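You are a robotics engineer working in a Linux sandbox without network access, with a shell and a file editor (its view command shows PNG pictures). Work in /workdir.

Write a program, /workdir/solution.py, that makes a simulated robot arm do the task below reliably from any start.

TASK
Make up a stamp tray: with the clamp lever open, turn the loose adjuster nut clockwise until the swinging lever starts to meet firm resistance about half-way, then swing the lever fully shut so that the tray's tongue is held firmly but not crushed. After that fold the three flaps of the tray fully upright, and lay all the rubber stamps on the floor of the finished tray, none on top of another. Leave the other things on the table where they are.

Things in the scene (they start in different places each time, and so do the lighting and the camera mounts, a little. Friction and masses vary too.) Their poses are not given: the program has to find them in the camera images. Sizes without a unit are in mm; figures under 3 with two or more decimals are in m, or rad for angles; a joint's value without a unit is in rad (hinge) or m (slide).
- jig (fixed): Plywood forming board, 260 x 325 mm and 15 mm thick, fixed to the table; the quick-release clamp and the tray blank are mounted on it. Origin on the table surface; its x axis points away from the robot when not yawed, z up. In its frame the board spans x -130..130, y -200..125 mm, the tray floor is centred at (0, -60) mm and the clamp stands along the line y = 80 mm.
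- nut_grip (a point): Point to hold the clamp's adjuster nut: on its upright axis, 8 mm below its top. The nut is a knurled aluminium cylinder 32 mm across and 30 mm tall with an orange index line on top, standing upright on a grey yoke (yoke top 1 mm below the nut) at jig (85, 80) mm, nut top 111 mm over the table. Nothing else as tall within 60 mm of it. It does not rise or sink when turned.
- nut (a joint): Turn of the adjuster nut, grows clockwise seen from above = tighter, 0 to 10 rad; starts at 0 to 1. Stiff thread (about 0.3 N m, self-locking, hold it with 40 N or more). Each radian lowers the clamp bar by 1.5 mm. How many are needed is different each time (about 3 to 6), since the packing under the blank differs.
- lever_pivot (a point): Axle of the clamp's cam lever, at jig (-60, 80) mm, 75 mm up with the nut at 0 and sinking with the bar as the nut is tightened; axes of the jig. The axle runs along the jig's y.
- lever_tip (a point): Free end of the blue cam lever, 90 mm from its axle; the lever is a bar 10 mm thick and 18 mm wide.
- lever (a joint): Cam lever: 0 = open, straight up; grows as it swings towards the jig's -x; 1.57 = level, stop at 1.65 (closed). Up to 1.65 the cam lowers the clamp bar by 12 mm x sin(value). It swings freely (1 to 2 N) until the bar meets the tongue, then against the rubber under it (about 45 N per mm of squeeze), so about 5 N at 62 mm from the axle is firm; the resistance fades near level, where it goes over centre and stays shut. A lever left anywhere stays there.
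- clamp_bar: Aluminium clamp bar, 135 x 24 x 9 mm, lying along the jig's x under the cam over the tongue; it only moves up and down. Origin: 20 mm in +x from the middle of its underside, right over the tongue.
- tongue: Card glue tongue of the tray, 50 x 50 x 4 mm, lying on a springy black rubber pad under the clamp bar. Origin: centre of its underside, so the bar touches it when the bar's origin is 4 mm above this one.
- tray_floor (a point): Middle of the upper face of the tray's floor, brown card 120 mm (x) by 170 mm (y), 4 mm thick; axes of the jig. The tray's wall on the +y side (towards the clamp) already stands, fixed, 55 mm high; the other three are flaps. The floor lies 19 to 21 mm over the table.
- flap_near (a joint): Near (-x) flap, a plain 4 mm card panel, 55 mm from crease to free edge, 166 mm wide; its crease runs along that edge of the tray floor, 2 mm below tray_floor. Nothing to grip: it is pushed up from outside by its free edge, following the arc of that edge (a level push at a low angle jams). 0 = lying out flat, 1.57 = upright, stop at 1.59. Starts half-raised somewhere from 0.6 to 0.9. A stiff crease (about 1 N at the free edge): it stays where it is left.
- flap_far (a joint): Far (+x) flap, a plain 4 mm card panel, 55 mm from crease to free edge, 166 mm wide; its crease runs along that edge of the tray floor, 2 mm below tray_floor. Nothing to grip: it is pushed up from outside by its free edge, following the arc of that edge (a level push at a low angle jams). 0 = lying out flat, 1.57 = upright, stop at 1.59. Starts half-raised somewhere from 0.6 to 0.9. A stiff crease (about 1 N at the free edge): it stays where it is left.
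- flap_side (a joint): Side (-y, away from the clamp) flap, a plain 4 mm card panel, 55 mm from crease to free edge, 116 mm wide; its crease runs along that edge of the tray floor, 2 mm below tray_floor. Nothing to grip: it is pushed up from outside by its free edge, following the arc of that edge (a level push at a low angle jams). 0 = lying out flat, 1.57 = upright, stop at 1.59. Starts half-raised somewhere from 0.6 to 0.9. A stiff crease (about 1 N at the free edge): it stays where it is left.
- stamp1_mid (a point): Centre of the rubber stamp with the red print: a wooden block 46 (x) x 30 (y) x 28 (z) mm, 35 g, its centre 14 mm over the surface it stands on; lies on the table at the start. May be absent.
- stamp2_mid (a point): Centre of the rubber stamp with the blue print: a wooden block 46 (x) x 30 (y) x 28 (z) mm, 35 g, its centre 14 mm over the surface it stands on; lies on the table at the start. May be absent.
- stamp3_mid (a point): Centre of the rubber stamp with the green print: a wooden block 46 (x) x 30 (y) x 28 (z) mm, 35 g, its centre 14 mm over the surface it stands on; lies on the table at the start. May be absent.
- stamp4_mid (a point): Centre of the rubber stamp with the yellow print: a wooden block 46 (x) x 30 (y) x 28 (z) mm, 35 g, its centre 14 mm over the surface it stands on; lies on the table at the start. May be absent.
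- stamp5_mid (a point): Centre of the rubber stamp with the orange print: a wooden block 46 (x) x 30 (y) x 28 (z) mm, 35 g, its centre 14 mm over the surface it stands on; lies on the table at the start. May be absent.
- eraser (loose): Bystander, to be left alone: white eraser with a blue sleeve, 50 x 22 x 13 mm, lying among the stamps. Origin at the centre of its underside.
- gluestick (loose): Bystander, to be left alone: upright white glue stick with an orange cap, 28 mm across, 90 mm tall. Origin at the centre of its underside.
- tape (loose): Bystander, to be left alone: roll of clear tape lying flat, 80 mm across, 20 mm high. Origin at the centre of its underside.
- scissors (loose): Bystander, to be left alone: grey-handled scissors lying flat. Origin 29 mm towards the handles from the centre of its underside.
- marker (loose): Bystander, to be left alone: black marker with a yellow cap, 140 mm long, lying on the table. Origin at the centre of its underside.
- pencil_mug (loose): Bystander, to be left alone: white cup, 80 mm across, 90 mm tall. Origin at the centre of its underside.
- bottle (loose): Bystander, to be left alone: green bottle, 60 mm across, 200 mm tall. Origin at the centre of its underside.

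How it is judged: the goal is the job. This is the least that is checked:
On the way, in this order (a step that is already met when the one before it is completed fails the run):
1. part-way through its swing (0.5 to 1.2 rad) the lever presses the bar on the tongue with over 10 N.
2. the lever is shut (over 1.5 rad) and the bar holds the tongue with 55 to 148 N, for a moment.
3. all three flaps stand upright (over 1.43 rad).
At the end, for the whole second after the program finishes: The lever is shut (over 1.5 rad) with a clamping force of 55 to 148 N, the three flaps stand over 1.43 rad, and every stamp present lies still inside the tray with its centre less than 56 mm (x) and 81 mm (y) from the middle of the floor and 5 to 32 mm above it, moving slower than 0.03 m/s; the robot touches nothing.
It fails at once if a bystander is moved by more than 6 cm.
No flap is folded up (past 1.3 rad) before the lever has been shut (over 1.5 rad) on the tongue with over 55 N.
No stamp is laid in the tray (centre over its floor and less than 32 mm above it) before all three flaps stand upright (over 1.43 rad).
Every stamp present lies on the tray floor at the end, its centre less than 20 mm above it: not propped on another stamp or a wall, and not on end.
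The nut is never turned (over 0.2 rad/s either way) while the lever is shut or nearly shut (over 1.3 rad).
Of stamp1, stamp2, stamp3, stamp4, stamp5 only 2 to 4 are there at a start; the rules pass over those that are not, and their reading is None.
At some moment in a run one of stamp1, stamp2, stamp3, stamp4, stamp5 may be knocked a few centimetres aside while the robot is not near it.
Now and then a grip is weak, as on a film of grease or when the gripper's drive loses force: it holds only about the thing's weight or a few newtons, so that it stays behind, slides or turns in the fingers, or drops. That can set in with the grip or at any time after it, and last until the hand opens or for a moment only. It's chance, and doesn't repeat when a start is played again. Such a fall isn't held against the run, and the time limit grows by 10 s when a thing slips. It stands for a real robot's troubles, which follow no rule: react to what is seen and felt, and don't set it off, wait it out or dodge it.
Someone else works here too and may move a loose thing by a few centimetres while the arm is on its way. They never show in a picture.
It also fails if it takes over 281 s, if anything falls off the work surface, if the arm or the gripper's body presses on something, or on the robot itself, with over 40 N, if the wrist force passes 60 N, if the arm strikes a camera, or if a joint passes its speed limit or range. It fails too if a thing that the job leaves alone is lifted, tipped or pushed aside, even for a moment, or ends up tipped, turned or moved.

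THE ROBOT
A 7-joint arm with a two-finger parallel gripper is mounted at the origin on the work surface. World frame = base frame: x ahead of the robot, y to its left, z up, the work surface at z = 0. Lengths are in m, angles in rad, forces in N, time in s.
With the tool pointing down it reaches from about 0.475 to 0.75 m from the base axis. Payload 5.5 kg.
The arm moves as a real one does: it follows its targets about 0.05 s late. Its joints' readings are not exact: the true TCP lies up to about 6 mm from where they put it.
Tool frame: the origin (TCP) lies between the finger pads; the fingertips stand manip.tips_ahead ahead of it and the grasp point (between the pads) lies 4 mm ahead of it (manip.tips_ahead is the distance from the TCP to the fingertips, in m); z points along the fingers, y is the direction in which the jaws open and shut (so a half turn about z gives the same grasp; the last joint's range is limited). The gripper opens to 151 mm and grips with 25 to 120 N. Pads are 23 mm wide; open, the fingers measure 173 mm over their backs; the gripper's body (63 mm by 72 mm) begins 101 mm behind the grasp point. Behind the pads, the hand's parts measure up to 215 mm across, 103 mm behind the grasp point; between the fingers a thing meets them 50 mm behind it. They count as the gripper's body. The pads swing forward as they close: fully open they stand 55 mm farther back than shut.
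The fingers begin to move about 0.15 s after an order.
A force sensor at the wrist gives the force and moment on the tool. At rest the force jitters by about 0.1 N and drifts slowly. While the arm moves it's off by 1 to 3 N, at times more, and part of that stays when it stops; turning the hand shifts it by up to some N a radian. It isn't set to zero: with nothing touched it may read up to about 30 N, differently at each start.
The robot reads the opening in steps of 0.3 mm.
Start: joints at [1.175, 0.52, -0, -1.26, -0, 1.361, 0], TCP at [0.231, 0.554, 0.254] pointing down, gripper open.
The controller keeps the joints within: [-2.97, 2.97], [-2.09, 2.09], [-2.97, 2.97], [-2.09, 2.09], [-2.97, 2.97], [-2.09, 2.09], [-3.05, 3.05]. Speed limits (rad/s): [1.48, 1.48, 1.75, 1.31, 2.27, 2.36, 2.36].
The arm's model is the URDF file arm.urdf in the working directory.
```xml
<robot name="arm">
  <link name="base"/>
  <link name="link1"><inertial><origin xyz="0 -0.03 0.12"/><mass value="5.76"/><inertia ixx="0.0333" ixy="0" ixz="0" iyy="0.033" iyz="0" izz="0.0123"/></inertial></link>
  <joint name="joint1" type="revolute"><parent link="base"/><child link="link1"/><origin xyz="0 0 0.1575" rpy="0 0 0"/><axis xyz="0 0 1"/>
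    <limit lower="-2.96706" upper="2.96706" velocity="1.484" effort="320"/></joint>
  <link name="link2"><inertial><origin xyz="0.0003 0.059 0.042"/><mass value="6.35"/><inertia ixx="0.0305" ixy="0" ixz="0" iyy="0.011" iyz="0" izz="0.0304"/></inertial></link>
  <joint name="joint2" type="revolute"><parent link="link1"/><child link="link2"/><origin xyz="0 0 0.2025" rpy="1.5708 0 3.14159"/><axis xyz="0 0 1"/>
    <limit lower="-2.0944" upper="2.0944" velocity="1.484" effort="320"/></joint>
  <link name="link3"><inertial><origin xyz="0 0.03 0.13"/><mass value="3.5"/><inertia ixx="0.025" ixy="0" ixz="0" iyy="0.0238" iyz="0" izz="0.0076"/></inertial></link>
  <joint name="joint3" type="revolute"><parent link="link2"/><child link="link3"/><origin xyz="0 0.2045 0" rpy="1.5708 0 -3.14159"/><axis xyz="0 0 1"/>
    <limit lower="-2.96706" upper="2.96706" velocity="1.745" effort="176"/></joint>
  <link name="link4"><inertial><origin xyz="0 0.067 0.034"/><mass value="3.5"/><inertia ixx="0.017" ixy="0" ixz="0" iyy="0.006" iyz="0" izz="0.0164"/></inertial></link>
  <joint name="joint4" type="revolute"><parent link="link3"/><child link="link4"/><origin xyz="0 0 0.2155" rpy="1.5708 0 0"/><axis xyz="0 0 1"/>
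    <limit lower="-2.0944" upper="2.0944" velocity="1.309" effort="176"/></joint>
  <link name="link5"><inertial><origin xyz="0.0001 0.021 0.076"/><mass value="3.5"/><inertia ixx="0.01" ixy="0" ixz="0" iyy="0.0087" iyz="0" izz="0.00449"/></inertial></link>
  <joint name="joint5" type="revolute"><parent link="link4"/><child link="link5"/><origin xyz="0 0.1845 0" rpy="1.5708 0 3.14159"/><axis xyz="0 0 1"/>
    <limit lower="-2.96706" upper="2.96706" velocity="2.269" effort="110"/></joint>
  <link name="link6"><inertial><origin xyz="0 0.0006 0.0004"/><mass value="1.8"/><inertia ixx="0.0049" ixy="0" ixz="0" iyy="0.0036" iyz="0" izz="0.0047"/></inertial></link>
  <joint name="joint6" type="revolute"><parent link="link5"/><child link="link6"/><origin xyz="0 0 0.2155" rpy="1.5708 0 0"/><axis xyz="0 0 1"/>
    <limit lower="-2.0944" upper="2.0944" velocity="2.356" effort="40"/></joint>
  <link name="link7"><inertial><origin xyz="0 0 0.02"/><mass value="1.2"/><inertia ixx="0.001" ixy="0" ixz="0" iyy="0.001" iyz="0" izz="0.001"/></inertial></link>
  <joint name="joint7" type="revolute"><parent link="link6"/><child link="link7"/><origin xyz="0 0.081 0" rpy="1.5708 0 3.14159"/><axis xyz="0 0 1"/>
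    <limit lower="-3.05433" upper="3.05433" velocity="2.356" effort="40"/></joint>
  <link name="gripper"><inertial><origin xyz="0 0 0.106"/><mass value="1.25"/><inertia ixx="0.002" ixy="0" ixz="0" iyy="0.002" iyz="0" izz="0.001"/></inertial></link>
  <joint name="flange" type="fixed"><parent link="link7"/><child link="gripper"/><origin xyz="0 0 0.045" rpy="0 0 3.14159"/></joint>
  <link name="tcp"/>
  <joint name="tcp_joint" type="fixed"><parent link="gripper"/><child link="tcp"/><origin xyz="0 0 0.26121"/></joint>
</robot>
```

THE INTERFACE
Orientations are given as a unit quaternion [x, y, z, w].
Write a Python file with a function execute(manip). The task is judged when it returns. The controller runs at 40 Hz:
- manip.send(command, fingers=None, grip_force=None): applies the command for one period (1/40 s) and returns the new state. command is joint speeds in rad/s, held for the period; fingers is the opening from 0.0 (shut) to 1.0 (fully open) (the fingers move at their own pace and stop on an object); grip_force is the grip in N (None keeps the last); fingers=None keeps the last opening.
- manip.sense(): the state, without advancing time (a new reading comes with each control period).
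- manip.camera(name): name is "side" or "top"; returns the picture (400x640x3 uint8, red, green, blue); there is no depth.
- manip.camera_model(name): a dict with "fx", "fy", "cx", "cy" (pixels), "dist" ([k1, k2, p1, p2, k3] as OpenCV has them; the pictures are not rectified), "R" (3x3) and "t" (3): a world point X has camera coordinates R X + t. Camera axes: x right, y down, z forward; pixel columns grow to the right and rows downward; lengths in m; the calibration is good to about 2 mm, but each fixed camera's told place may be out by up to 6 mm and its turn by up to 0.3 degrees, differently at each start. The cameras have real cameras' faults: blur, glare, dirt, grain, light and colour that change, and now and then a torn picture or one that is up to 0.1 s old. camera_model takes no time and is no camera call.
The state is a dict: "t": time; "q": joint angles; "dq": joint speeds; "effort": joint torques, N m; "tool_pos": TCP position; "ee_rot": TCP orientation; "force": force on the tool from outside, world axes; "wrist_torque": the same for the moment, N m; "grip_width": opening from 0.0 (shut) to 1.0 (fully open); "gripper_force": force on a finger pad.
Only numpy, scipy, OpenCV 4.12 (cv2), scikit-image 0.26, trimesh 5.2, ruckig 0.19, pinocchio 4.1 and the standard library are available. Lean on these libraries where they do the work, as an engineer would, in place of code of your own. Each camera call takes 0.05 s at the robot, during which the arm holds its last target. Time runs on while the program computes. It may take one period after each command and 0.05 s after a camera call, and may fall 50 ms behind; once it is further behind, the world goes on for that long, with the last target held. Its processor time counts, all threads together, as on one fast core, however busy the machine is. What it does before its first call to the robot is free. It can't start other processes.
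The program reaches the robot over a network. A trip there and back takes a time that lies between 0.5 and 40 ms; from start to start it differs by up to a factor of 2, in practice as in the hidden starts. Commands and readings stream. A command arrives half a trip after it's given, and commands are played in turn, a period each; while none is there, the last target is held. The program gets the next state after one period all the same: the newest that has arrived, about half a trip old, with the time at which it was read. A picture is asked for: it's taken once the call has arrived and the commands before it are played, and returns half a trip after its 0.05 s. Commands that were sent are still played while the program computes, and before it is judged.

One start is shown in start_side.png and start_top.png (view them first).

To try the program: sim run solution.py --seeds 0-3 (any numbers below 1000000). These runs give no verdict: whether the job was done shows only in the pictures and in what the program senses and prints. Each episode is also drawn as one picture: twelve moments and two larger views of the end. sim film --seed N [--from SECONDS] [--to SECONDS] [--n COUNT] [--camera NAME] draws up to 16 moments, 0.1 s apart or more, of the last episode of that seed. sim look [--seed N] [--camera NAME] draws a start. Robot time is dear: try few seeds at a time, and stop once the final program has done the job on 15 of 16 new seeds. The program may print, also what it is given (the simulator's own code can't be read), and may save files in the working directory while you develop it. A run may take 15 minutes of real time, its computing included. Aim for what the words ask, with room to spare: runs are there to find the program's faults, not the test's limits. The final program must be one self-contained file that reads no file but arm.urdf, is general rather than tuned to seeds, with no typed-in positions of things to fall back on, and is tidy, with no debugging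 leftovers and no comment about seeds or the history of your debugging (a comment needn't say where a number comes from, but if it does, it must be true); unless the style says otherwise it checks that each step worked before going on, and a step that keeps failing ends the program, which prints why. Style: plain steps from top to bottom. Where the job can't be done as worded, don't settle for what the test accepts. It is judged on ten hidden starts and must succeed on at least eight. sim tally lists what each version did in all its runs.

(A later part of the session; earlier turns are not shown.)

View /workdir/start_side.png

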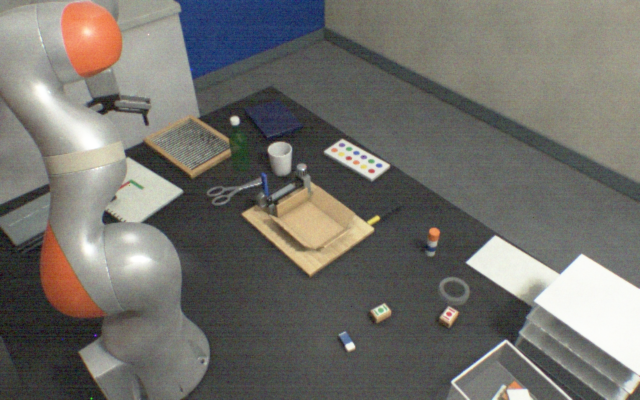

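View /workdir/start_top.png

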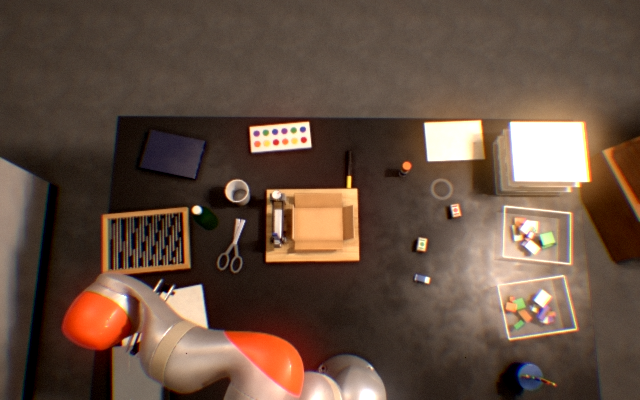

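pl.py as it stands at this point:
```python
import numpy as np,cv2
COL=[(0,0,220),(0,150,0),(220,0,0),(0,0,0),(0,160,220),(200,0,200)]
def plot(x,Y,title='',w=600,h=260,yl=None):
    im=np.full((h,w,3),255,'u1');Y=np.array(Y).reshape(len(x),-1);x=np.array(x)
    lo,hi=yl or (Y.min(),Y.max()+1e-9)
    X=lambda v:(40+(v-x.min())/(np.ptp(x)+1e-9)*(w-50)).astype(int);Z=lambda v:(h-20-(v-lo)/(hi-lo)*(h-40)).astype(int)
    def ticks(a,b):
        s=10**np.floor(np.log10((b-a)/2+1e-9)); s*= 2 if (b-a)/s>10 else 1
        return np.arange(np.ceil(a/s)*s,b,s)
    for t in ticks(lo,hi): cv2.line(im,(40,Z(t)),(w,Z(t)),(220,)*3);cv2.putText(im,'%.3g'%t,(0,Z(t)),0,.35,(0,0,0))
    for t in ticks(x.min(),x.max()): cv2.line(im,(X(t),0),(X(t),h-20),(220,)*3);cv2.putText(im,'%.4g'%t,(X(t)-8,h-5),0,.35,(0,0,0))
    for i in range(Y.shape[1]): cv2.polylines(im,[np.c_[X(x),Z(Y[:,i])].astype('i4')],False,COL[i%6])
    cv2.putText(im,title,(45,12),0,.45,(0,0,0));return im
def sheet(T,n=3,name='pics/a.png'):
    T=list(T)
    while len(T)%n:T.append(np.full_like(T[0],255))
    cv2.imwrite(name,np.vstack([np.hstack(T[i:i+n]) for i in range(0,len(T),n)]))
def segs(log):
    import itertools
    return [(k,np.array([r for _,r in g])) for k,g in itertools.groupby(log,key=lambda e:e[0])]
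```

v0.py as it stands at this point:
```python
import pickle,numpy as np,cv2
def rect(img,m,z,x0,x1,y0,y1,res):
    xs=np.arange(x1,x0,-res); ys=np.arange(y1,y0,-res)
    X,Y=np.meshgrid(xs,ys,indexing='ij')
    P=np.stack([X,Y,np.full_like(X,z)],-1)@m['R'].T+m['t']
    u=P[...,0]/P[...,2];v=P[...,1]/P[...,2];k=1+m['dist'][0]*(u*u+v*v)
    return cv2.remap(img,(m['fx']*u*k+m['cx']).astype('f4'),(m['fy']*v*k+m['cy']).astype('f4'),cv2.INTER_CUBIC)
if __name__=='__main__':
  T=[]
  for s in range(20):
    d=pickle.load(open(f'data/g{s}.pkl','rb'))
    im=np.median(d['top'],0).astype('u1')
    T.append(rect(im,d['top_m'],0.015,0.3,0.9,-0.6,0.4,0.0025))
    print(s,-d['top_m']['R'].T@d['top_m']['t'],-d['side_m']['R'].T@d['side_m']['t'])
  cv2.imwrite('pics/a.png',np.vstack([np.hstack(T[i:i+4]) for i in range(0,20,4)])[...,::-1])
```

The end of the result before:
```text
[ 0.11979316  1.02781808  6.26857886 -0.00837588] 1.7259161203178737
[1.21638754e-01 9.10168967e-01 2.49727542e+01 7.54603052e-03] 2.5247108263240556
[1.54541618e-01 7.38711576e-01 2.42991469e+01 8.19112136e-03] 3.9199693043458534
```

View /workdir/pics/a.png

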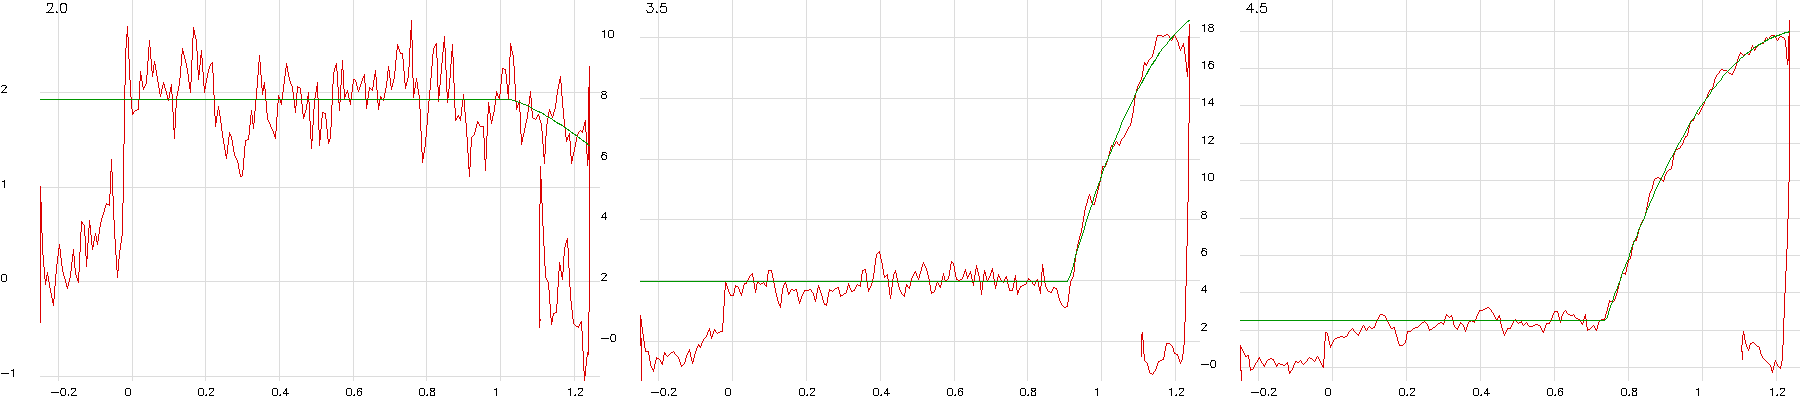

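```bash
cd /workdir; cat > clamp.py <<'E'


class Jig:
    """The jig's frame in the arm's own coordinates."""

    def __init__(self, pose):
        self.origin = np.array([pose[0], pose[1], 0.0])
        self.yaw = pose[2]
        self.axes = rot_z(self.yaw)

    def world(self, local):
        return self.origin + np.asarray(local, float) @ self.axes.T

    def local(self, world):
        return (world - self.origin) @ self.axes


NUT_TOP = np.array([0.085, 0.08, 0.111])
NUT_PITCH = 0.0015
CAM_THROW = 0.012
PAD = 0.0115
LEVER_HALF = 0.005
PUSH_RADIUS = 0.068
TRIAL_ANGLE = 1.22
SQUEEZE = 0.00235


def grip_nut(arm, force, start, rate):
    zero = arm.rest(0.3)
    across = rot_z(arm.yaw)[:, 1]
    for width in np.r_[np.arange(start, 0.026, -rate * DT), np.zeros(24)]:
        arm.jaws(width, force)
        felt = arm.state["force"] - zero
        give = 4e-5 * (felt @ across) * across + 1e-5 * felt[2] * UP
        arm.step(arm.tip + np.clip(give, -0.0008, 0.0008), arm.yaw)


def feel_nut(arm, jig):
    above = NUT_TOP + 0.012 * UP
    arm.move(jig.world(above), jig.yaw)
    hit = arm.touch(jig.world(NUT_TOP - 0.012 * UP))
    if hit is None:
        raise Failure("the nut is not where the cameras show it")
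    jig.origin[2] = hit[2] - NUT_TOP[2]
    arm.move(jig.world(above))
    for yaw in (jig.yaw, jig.yaw + np.pi / 2):
        arm.jaws(0.07)
        arm.move(jig.world(above), yaw, spin=1.6)
        arm.move(jig.world(NUT_TOP - 0.02 * UP), speed=0.08)
        arm.tag='centre'
        grip_nut(arm, 25, 0.066, 0.025)
        print('nut', 1000*(arm.tip - jig.world(NUT_TOP)), arm.width())
        if not 0.024 < arm.width() < 0.036:
            raise Failure("the fingers do not find the nut")
        jig.origin[:2] += (arm.tip - jig.world(NUT_TOP))[:2]
        arm.jaws(0.06)
        arm.wait_jaws()
        arm.tag=''
        arm.move(jig.world(above), speed=0.15)


def turn_nut(arm, jig, angle):
    turned = 0.0
    for _ in range(4):
        left = angle - turned
        arm.jaws(0.055)
        start = jig.yaw + left / 2
        arm.move(jig.world(NUT_TOP + [0, 0, max(jig.local(arm.tip)[2] - NUT_TOP[2], 0.01)]), start, spin=1.6)
        arm.move(jig.world(NUT_TOP - 0.02 * UP), speed=0.12)
        arm.tag='turn'
        grip_nut(arm, 60, 0.04, 0.03)
        before, torques = arm.state["wrist_torque"][2], []
        arm.move(arm.tip, start - left, stop=lambda: torques.append(arm.state["wrist_torque"][2]))
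        arm.rest(0.15)
        arm.jaws(0.055)
        arm.wait_jaws()
        load = (torques - np.linspace(before, arm.state["wrist_torque"][2], len(torques))) * np.sign(left)
        turned += left * np.mean(load[min(10, len(load) - 2):] > 0.13)
        print('turn', left, turned, np.median(load))
        arm.tag=''
        if abs(angle - turned) < 0.3:
            arm.move(jig.world(NUT_TOP + 0.05 * UP))
            return turned
        arm.move(jig.world(NUT_TOP + 0.01 * UP))
    raise Failure("the fingers keep slipping on the nut")


def lever_point(pivot, angle, along, over):
    return pivot + along * np.array([-np.sin(angle), 0, np.cos(angle)]) + over * np.array([np.cos(angle), 0, np.sin(angle)])


def push_point(pivot, angle):
    return lever_point(pivot, angle, PUSH_RADIUS, LEVER_HALF) + [PAD, 0, 0]


def try_lever(arm, jig, pivot):
    arm.jaws(0)
    arm.move(jig.world(push_point(pivot, -0.25) + 0.015 * UP), jig.yaw, spin=1.6)
    arm.move(jig.world(push_point(pivot, -0.15)), speed=0.1)
    arm.tag='lever'
    zero = arm.rest(0.3)
    angles, forces = [], []
    angle = -0.15
    while angle < TRIAL_ANGLE and not (angle > 0.3 and np.mean(forces[-4:]) > 14):
        angle += DT * np.interp(angle, [-0.15, 0.0, 0.35, 0.55], [0.2, 0.6, 0.6, 0.3])
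        arm.step(jig.world(push_point(pivot, angle)), jig.yaw)
        x, _, z = jig.local(arm.tips()) - pivot - [PAD, 0, 0]
        fx, _, fz = (arm.state["force"] - zero) @ jig.axes
        angles.append(np.arctan2(-x, z) + np.arcsin(LEVER_HALF / np.hypot(x, z)))
        forces.append((fx * z - fz * x) / PUSH_RADIUS)
    pressed = arm.rest(0.3)
    arm.move(jig.world(push_point(pivot, angle - 0.06)), speed=0.03)
    held = (pressed - arm.rest(0.3)) @ jig.axes @ [np.cos(angle), 0, np.sin(angle)]
    arm.tag=''
    angles, forces = np.array(angles), np.array(forces)
    angles, forces = angles[angles > 0.3], forces[angles > 0.3]

    def misfit(v):
        squeeze, stiffness, free = v
        depth = np.maximum(0, squeeze - CAM_THROW * (1 - np.sin(angles)))
        arm_length = CAM_THROW * np.cos(angles) + 0.003
        return np.r_[free + 45e3 * stiffness * depth * arm_length / PUSH_RADIUS - forces, 10 * (stiffness - 0.9)]

    fit = min((optimize.least_squares(misfit, [s, 0.9, 1.5], x_scale=[0.001, 1, 1]) for s in (0.001, 0.0025, 0.005)), key=lambda f: f.cost)
    print('lever', fit.x * [1000, 1, 1], 'held', held, 'rms', np.std(fit.fun), 'angle', angle, 't', arm.state['t'])
    return (fit.x[0] if held > 3.2 else None), angle


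def open_lever(arm, jig, pivot, angle):
    def behind(a):
        return lever_point(pivot, a, 0.09, -LEVER_HALF) - [PAD, 0, 0.012]

    start = behind(angle + 0.15) - [0.006, 0, 0]
    height = jig.local(arm.tip)[2] + 0.035
    arm.move(arm.tip + 0.035 * UP)
    arm.move(jig.world([start[0], start[1], height]))
    arm.move(jig.world(start), speed=0.15)
    arm.tag='open'
    zero = arm.rest(0.2)
    arm.move(jig.world(behind(angle + 0.15)), speed=0.04)
    for a in np.arange(angle + 0.15, 0.04, -0.7 * DT):
        arm.step(jig.world(behind(a)), jig.yaw)
        if np.linalg.norm(arm.state["force"] - zero) > 30:
            raise Failure("the lever jams on its way back")
    arm.rest(0.1)
    arm.tag=''
    arm.move(arm.tip + jig.axes @ [-0.008, 0, 0.035])


def shut_lever(arm, jig, pivot, angle):
    arm.tag='shut'
    for a in np.arange(angle - 0.06, 1.53, 0.3 * DT):
        arm.step(jig.world(push_point(pivot, a)), jig.yaw)
    hit = arm.touch(arm.tip - 0.016 * UP, limit=10)
    arm.tag=''
    arm.move(arm.tip + 0.04 * UP)
    if hit is None:
        raise Failure("the lever's stop was not felt")
    print('stop', 1000 * (jig.local(hit) - pivot))


def set_clamp(arm, jig):
    nut, turn = 0.5, 2.5
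    for _ in range(7):
        nut += turn_nut(arm, jig, turn)
        pivot = np.array([-0.06, 0.08, 0.075 - NUT_PITCH * nut])
        squeeze, angle = try_lever(arm, jig, pivot)
        if squeeze is not None and abs(squeeze - SQUEEZE) < 0.0004:
            return pivot, angle
        turn = 1.5 if squeeze is None else (SQUEEZE - squeeze) / NUT_PITCH
        open_lever(arm, jig, pivot, angle)
    raise Failure("no setting of the nut gives firm resistance half-way")


TRAY = np.array([0, -0.06, 0.02])
FLAP = 0.055


def fold_flap(arm, jig, out, half, yaw):
    out = np.array(out, float)
    crease = TRAY + half * out - 0.002 * UP

    def finger(a):
        depth = np.interp(a, [0.55, 1.3], [0.021, 0.012])
        return jig.world(crease + (FLAP * np.cos(a) + 0.002 * np.sin(a) + PAD) * out + (FLAP * np.sin(a) - depth) * UP)

    start = finger(0.55) + 0.007 * jig.axes @ out
    arm.move([start[0], start[1], arm.tip[2]], yaw, spin=1.6)
    arm.move(start, speed=0.12)
    arm.tag='flap'
    zero = arm.rest(0.2)
    arm.move(finger(0.55), speed=0.04)
    for a in np.arange(0.55, 1.45, 0.6 * DT):
        arm.step(finger(a), yaw)
        if np.linalg.norm(arm.state["force"] - zero) > 20:
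            raise Failure("a flap jams")
    hit = arm.touch(arm.tip - 0.015 * jig.axes @ out, limit=5)
    arm.tag=''
    arm.move(arm.tip + 0.008 * jig.axes @ out, speed=0.1)
    arm.move(arm.tip + 0.04 * UP)
    if hit is None:
        raise Failure("a flap's stop was not felt")
    off = (jig.local(hit) - crease) @ out - PAD - 0.001
    print('flap', out, off * 1000)
    return off
E
cat > e2.py <<'E'
import pickle
def execute(manip):
    arm=Arm(manip); pics={}
    try: run(manip,arm,pics)
    finally: pickle.dump((arm.log,pics),open('data/last.pkl','wb'))
def run(manip,arm,pics):
    np.set_printoptions(precision=3,suppress=True)
    cams=[Camera(manip,n) for n in('top','side')]
    for c in cams:c.shoot(5)
    f=find_jig(cams); jig=Jig((f[0][0]+f[1][0])/2); o=jig.origin.copy()
    arm.jaws(0); arm.move(arm.tip*[1,1,0]+.28*UP)
    arm.move(jig.world(NUT_TOP+.15*UP),jig.yaw)
    feel_nut(arm,jig); print(1000*(jig.origin-o))
    pivot,angle=set_clamp(arm,jig)
    shut_lever(arm,jig,pivot,angle)
    fold_flap(arm,jig,[-1,0,0],.06,jig.yaw)
    fold_flap(arm,jig,[1,0,0],.06,jig.yaw)
    fold_flap(arm,jig,[0,-1,0],.085,jig.yaw-np.pi/2)
    print('t',arm.state['t'])
    for yaw,w in ((jig.yaw-np.pi/2,0),(jig.yaw,0.05)):
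      arm.jaws(w)
      arm.move(jig.world([0,-.146-.07-w/2,.1]),yaw)
      g=.025
      for d in (.01,.03,.035,.04,.045,.052):
        arm.move(jig.world([0,-.146-g-w/2-.012,.073-d]),speed=.1)
        hit=arm.touch(jig.world([0,-.146-w/2,.073-d]),limit=4,speed=.02)
        g=-.146-jig.local(hit)[1]-w/2;print(w,d,g*1000)
        arm.move(jig.world([0,-.146-g-w/2-.012,.073-d]),speed=.1)
      arm.move(arm.tip+.08*UP)
    arm.move([.42,-.3,.15],.87)
    for w in (.05,):
        arm.jaws(w);arm.wait_jaws(); pics[('g',w)]=([manip.camera('side') for i in range(5)],arm.tip,arm.yaw,cams[1].model,arm.width())
E
cat base.py clamp.py e2.py > x.py; time sim run x.py --seeds 3; cp data/last.pkl data/e2.pkl
cat > p2.py <<'E'
from pl import *
import pickle,sys
log,pics=pickle.load(open(sys.argv[1],'rb'))
T=[]
for k,a in segs(log):
    if not k: continue
    T.append(plot(a[:,0],a[:,8:11]-a[6,8:11],k))
    if k[:4]=='turn': T.append(plot(a[:,0],np.c_[a[:,13]*100,a[:,14]*1000,a[:,15]],k+' Tz w gf'))
for k,v in pics.items():
    T.append(cv2.resize(np.mean(v[0],0).astype('u1')[220:350,230:530,::-1],None,fx=2,fy=2,interpolation=cv2.INTER_CUBIC))
sheet(T)
E
python p2.py data/e2.pkl
```

View /workdir/pics/a.png

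```text
seed 3: ran (89.26 s, 0.21 s of it while the program computed)
  peaks (forces smoothed over 0.04 s; joint_speed as a share of its limit): {'wrist_N': 24.92, 'joint_speed': 0.85}; upsets: ['stamp2 knocked at 34.5 s', 'stamp1 was moved 25 mm at 57.2 s']
  printed:
    nut [ -0.241   7.257 -17.882] 0.03056848806366048
    nut [  0.404   0.013 -19.636] 0.03056848806366048
    [0.162 7.271 2.426]
    turn 2.5 2.5 0.3105253151364813
    lever [1.754 0.914 1.923] held 6.418087213683027 rms 0.33897126323129323 angle 1.2213144817344006 t 27.5333
    turn 0.3974337609657026 0.3974337609657026 0.3059010562191742
    lever [2.348 0.936 1.752] held 9.057848670575474 rms 0.37971007981437205 angle 1.2213144817344006 t 42.9083
    stop [-56.513  -0.018   1.103]
    flap [-1.  0.  0.] -0.3657077907700422
    flap [1. 0. 0.] 1.7393860869328566
    flap [ 0. -1.  0.] 2.5566920526494785
    t 62.3833
    0 0.01 13.852622490108851
    0 0.03 14.395457197042132
    0 0.035 14.480919818471632
    0 0.04 14.578667776361382
    0 0.045 15.143036087107708
    0 0.052 15.260066064335248
    0.05 0.01 12.3622014745755
    0.05 0.03 12.886750239438436
    0.05 0.035 12.9884969363167
    0.05 0.04 15.485738180691149
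    0.05 0.045 19.421965269062945
    0.05 0.052 22.94471170895853
seed 3 drawn, picture: /workdir/pics/film_24_3.png
1 run

real	1m20.176s
user	0m0.033s
sys	0m0.014s
```

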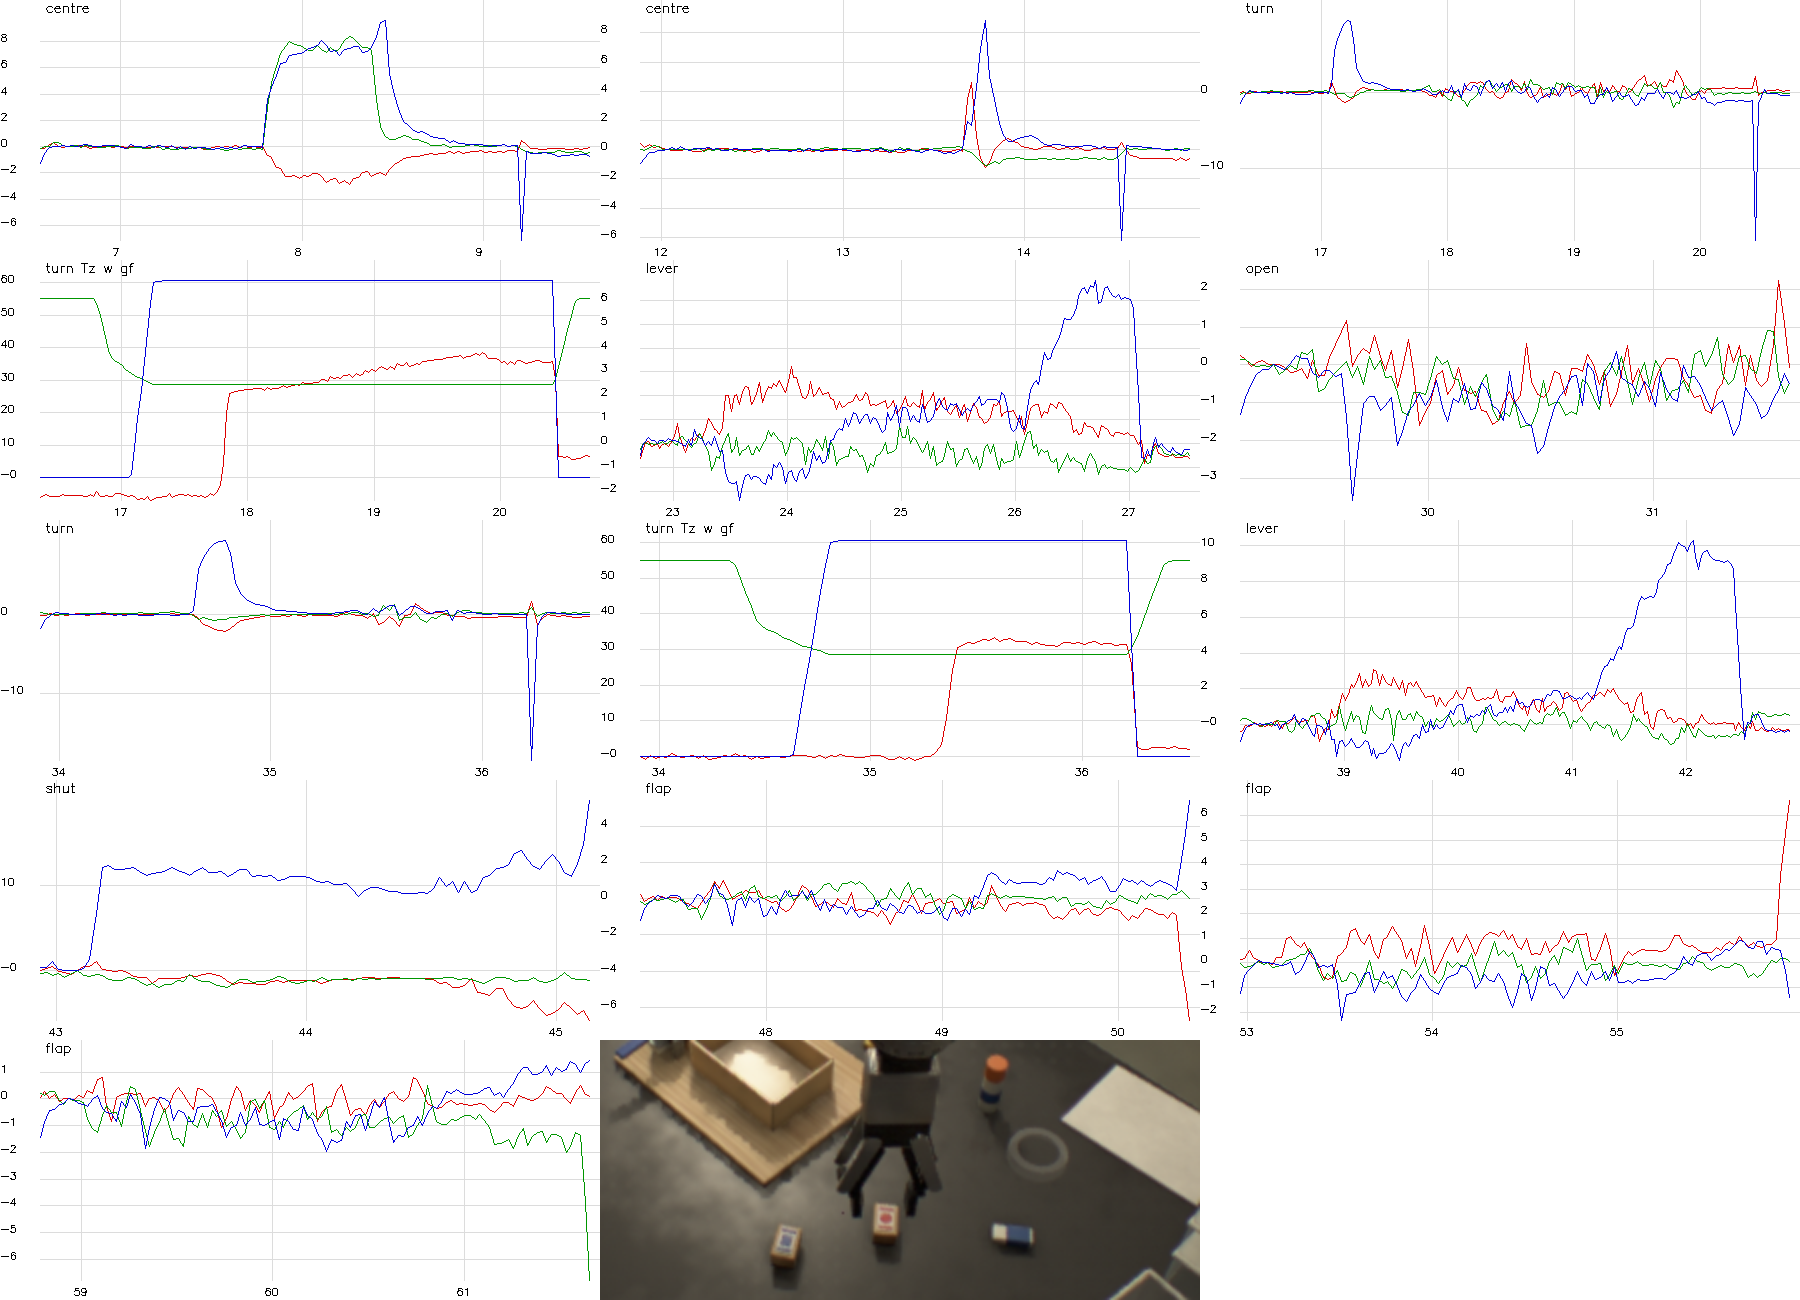

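```bash
cd /workdir; cat > v2.py <<'E'
from v0 import *
T=[]
for s in (4,7,11,9,12,18,10,3):
    d=pickle.load(open(f'data/g{s}.pkl','rb'))
    for c in('top','side'):
        im=np.median(d[c],0).astype('u1')
        T.append(rect(im,d[c+'_m'],0.028,0.33,0.76,-0.5,-0.16,0.0008))
cv2.imwrite('pics/a.png',np.vstack([np.hstack(T[i:i+4]) for i in range(0,16,4)])[...,::-1])
E
python v2.py
```

View /workdir/pics/a.png

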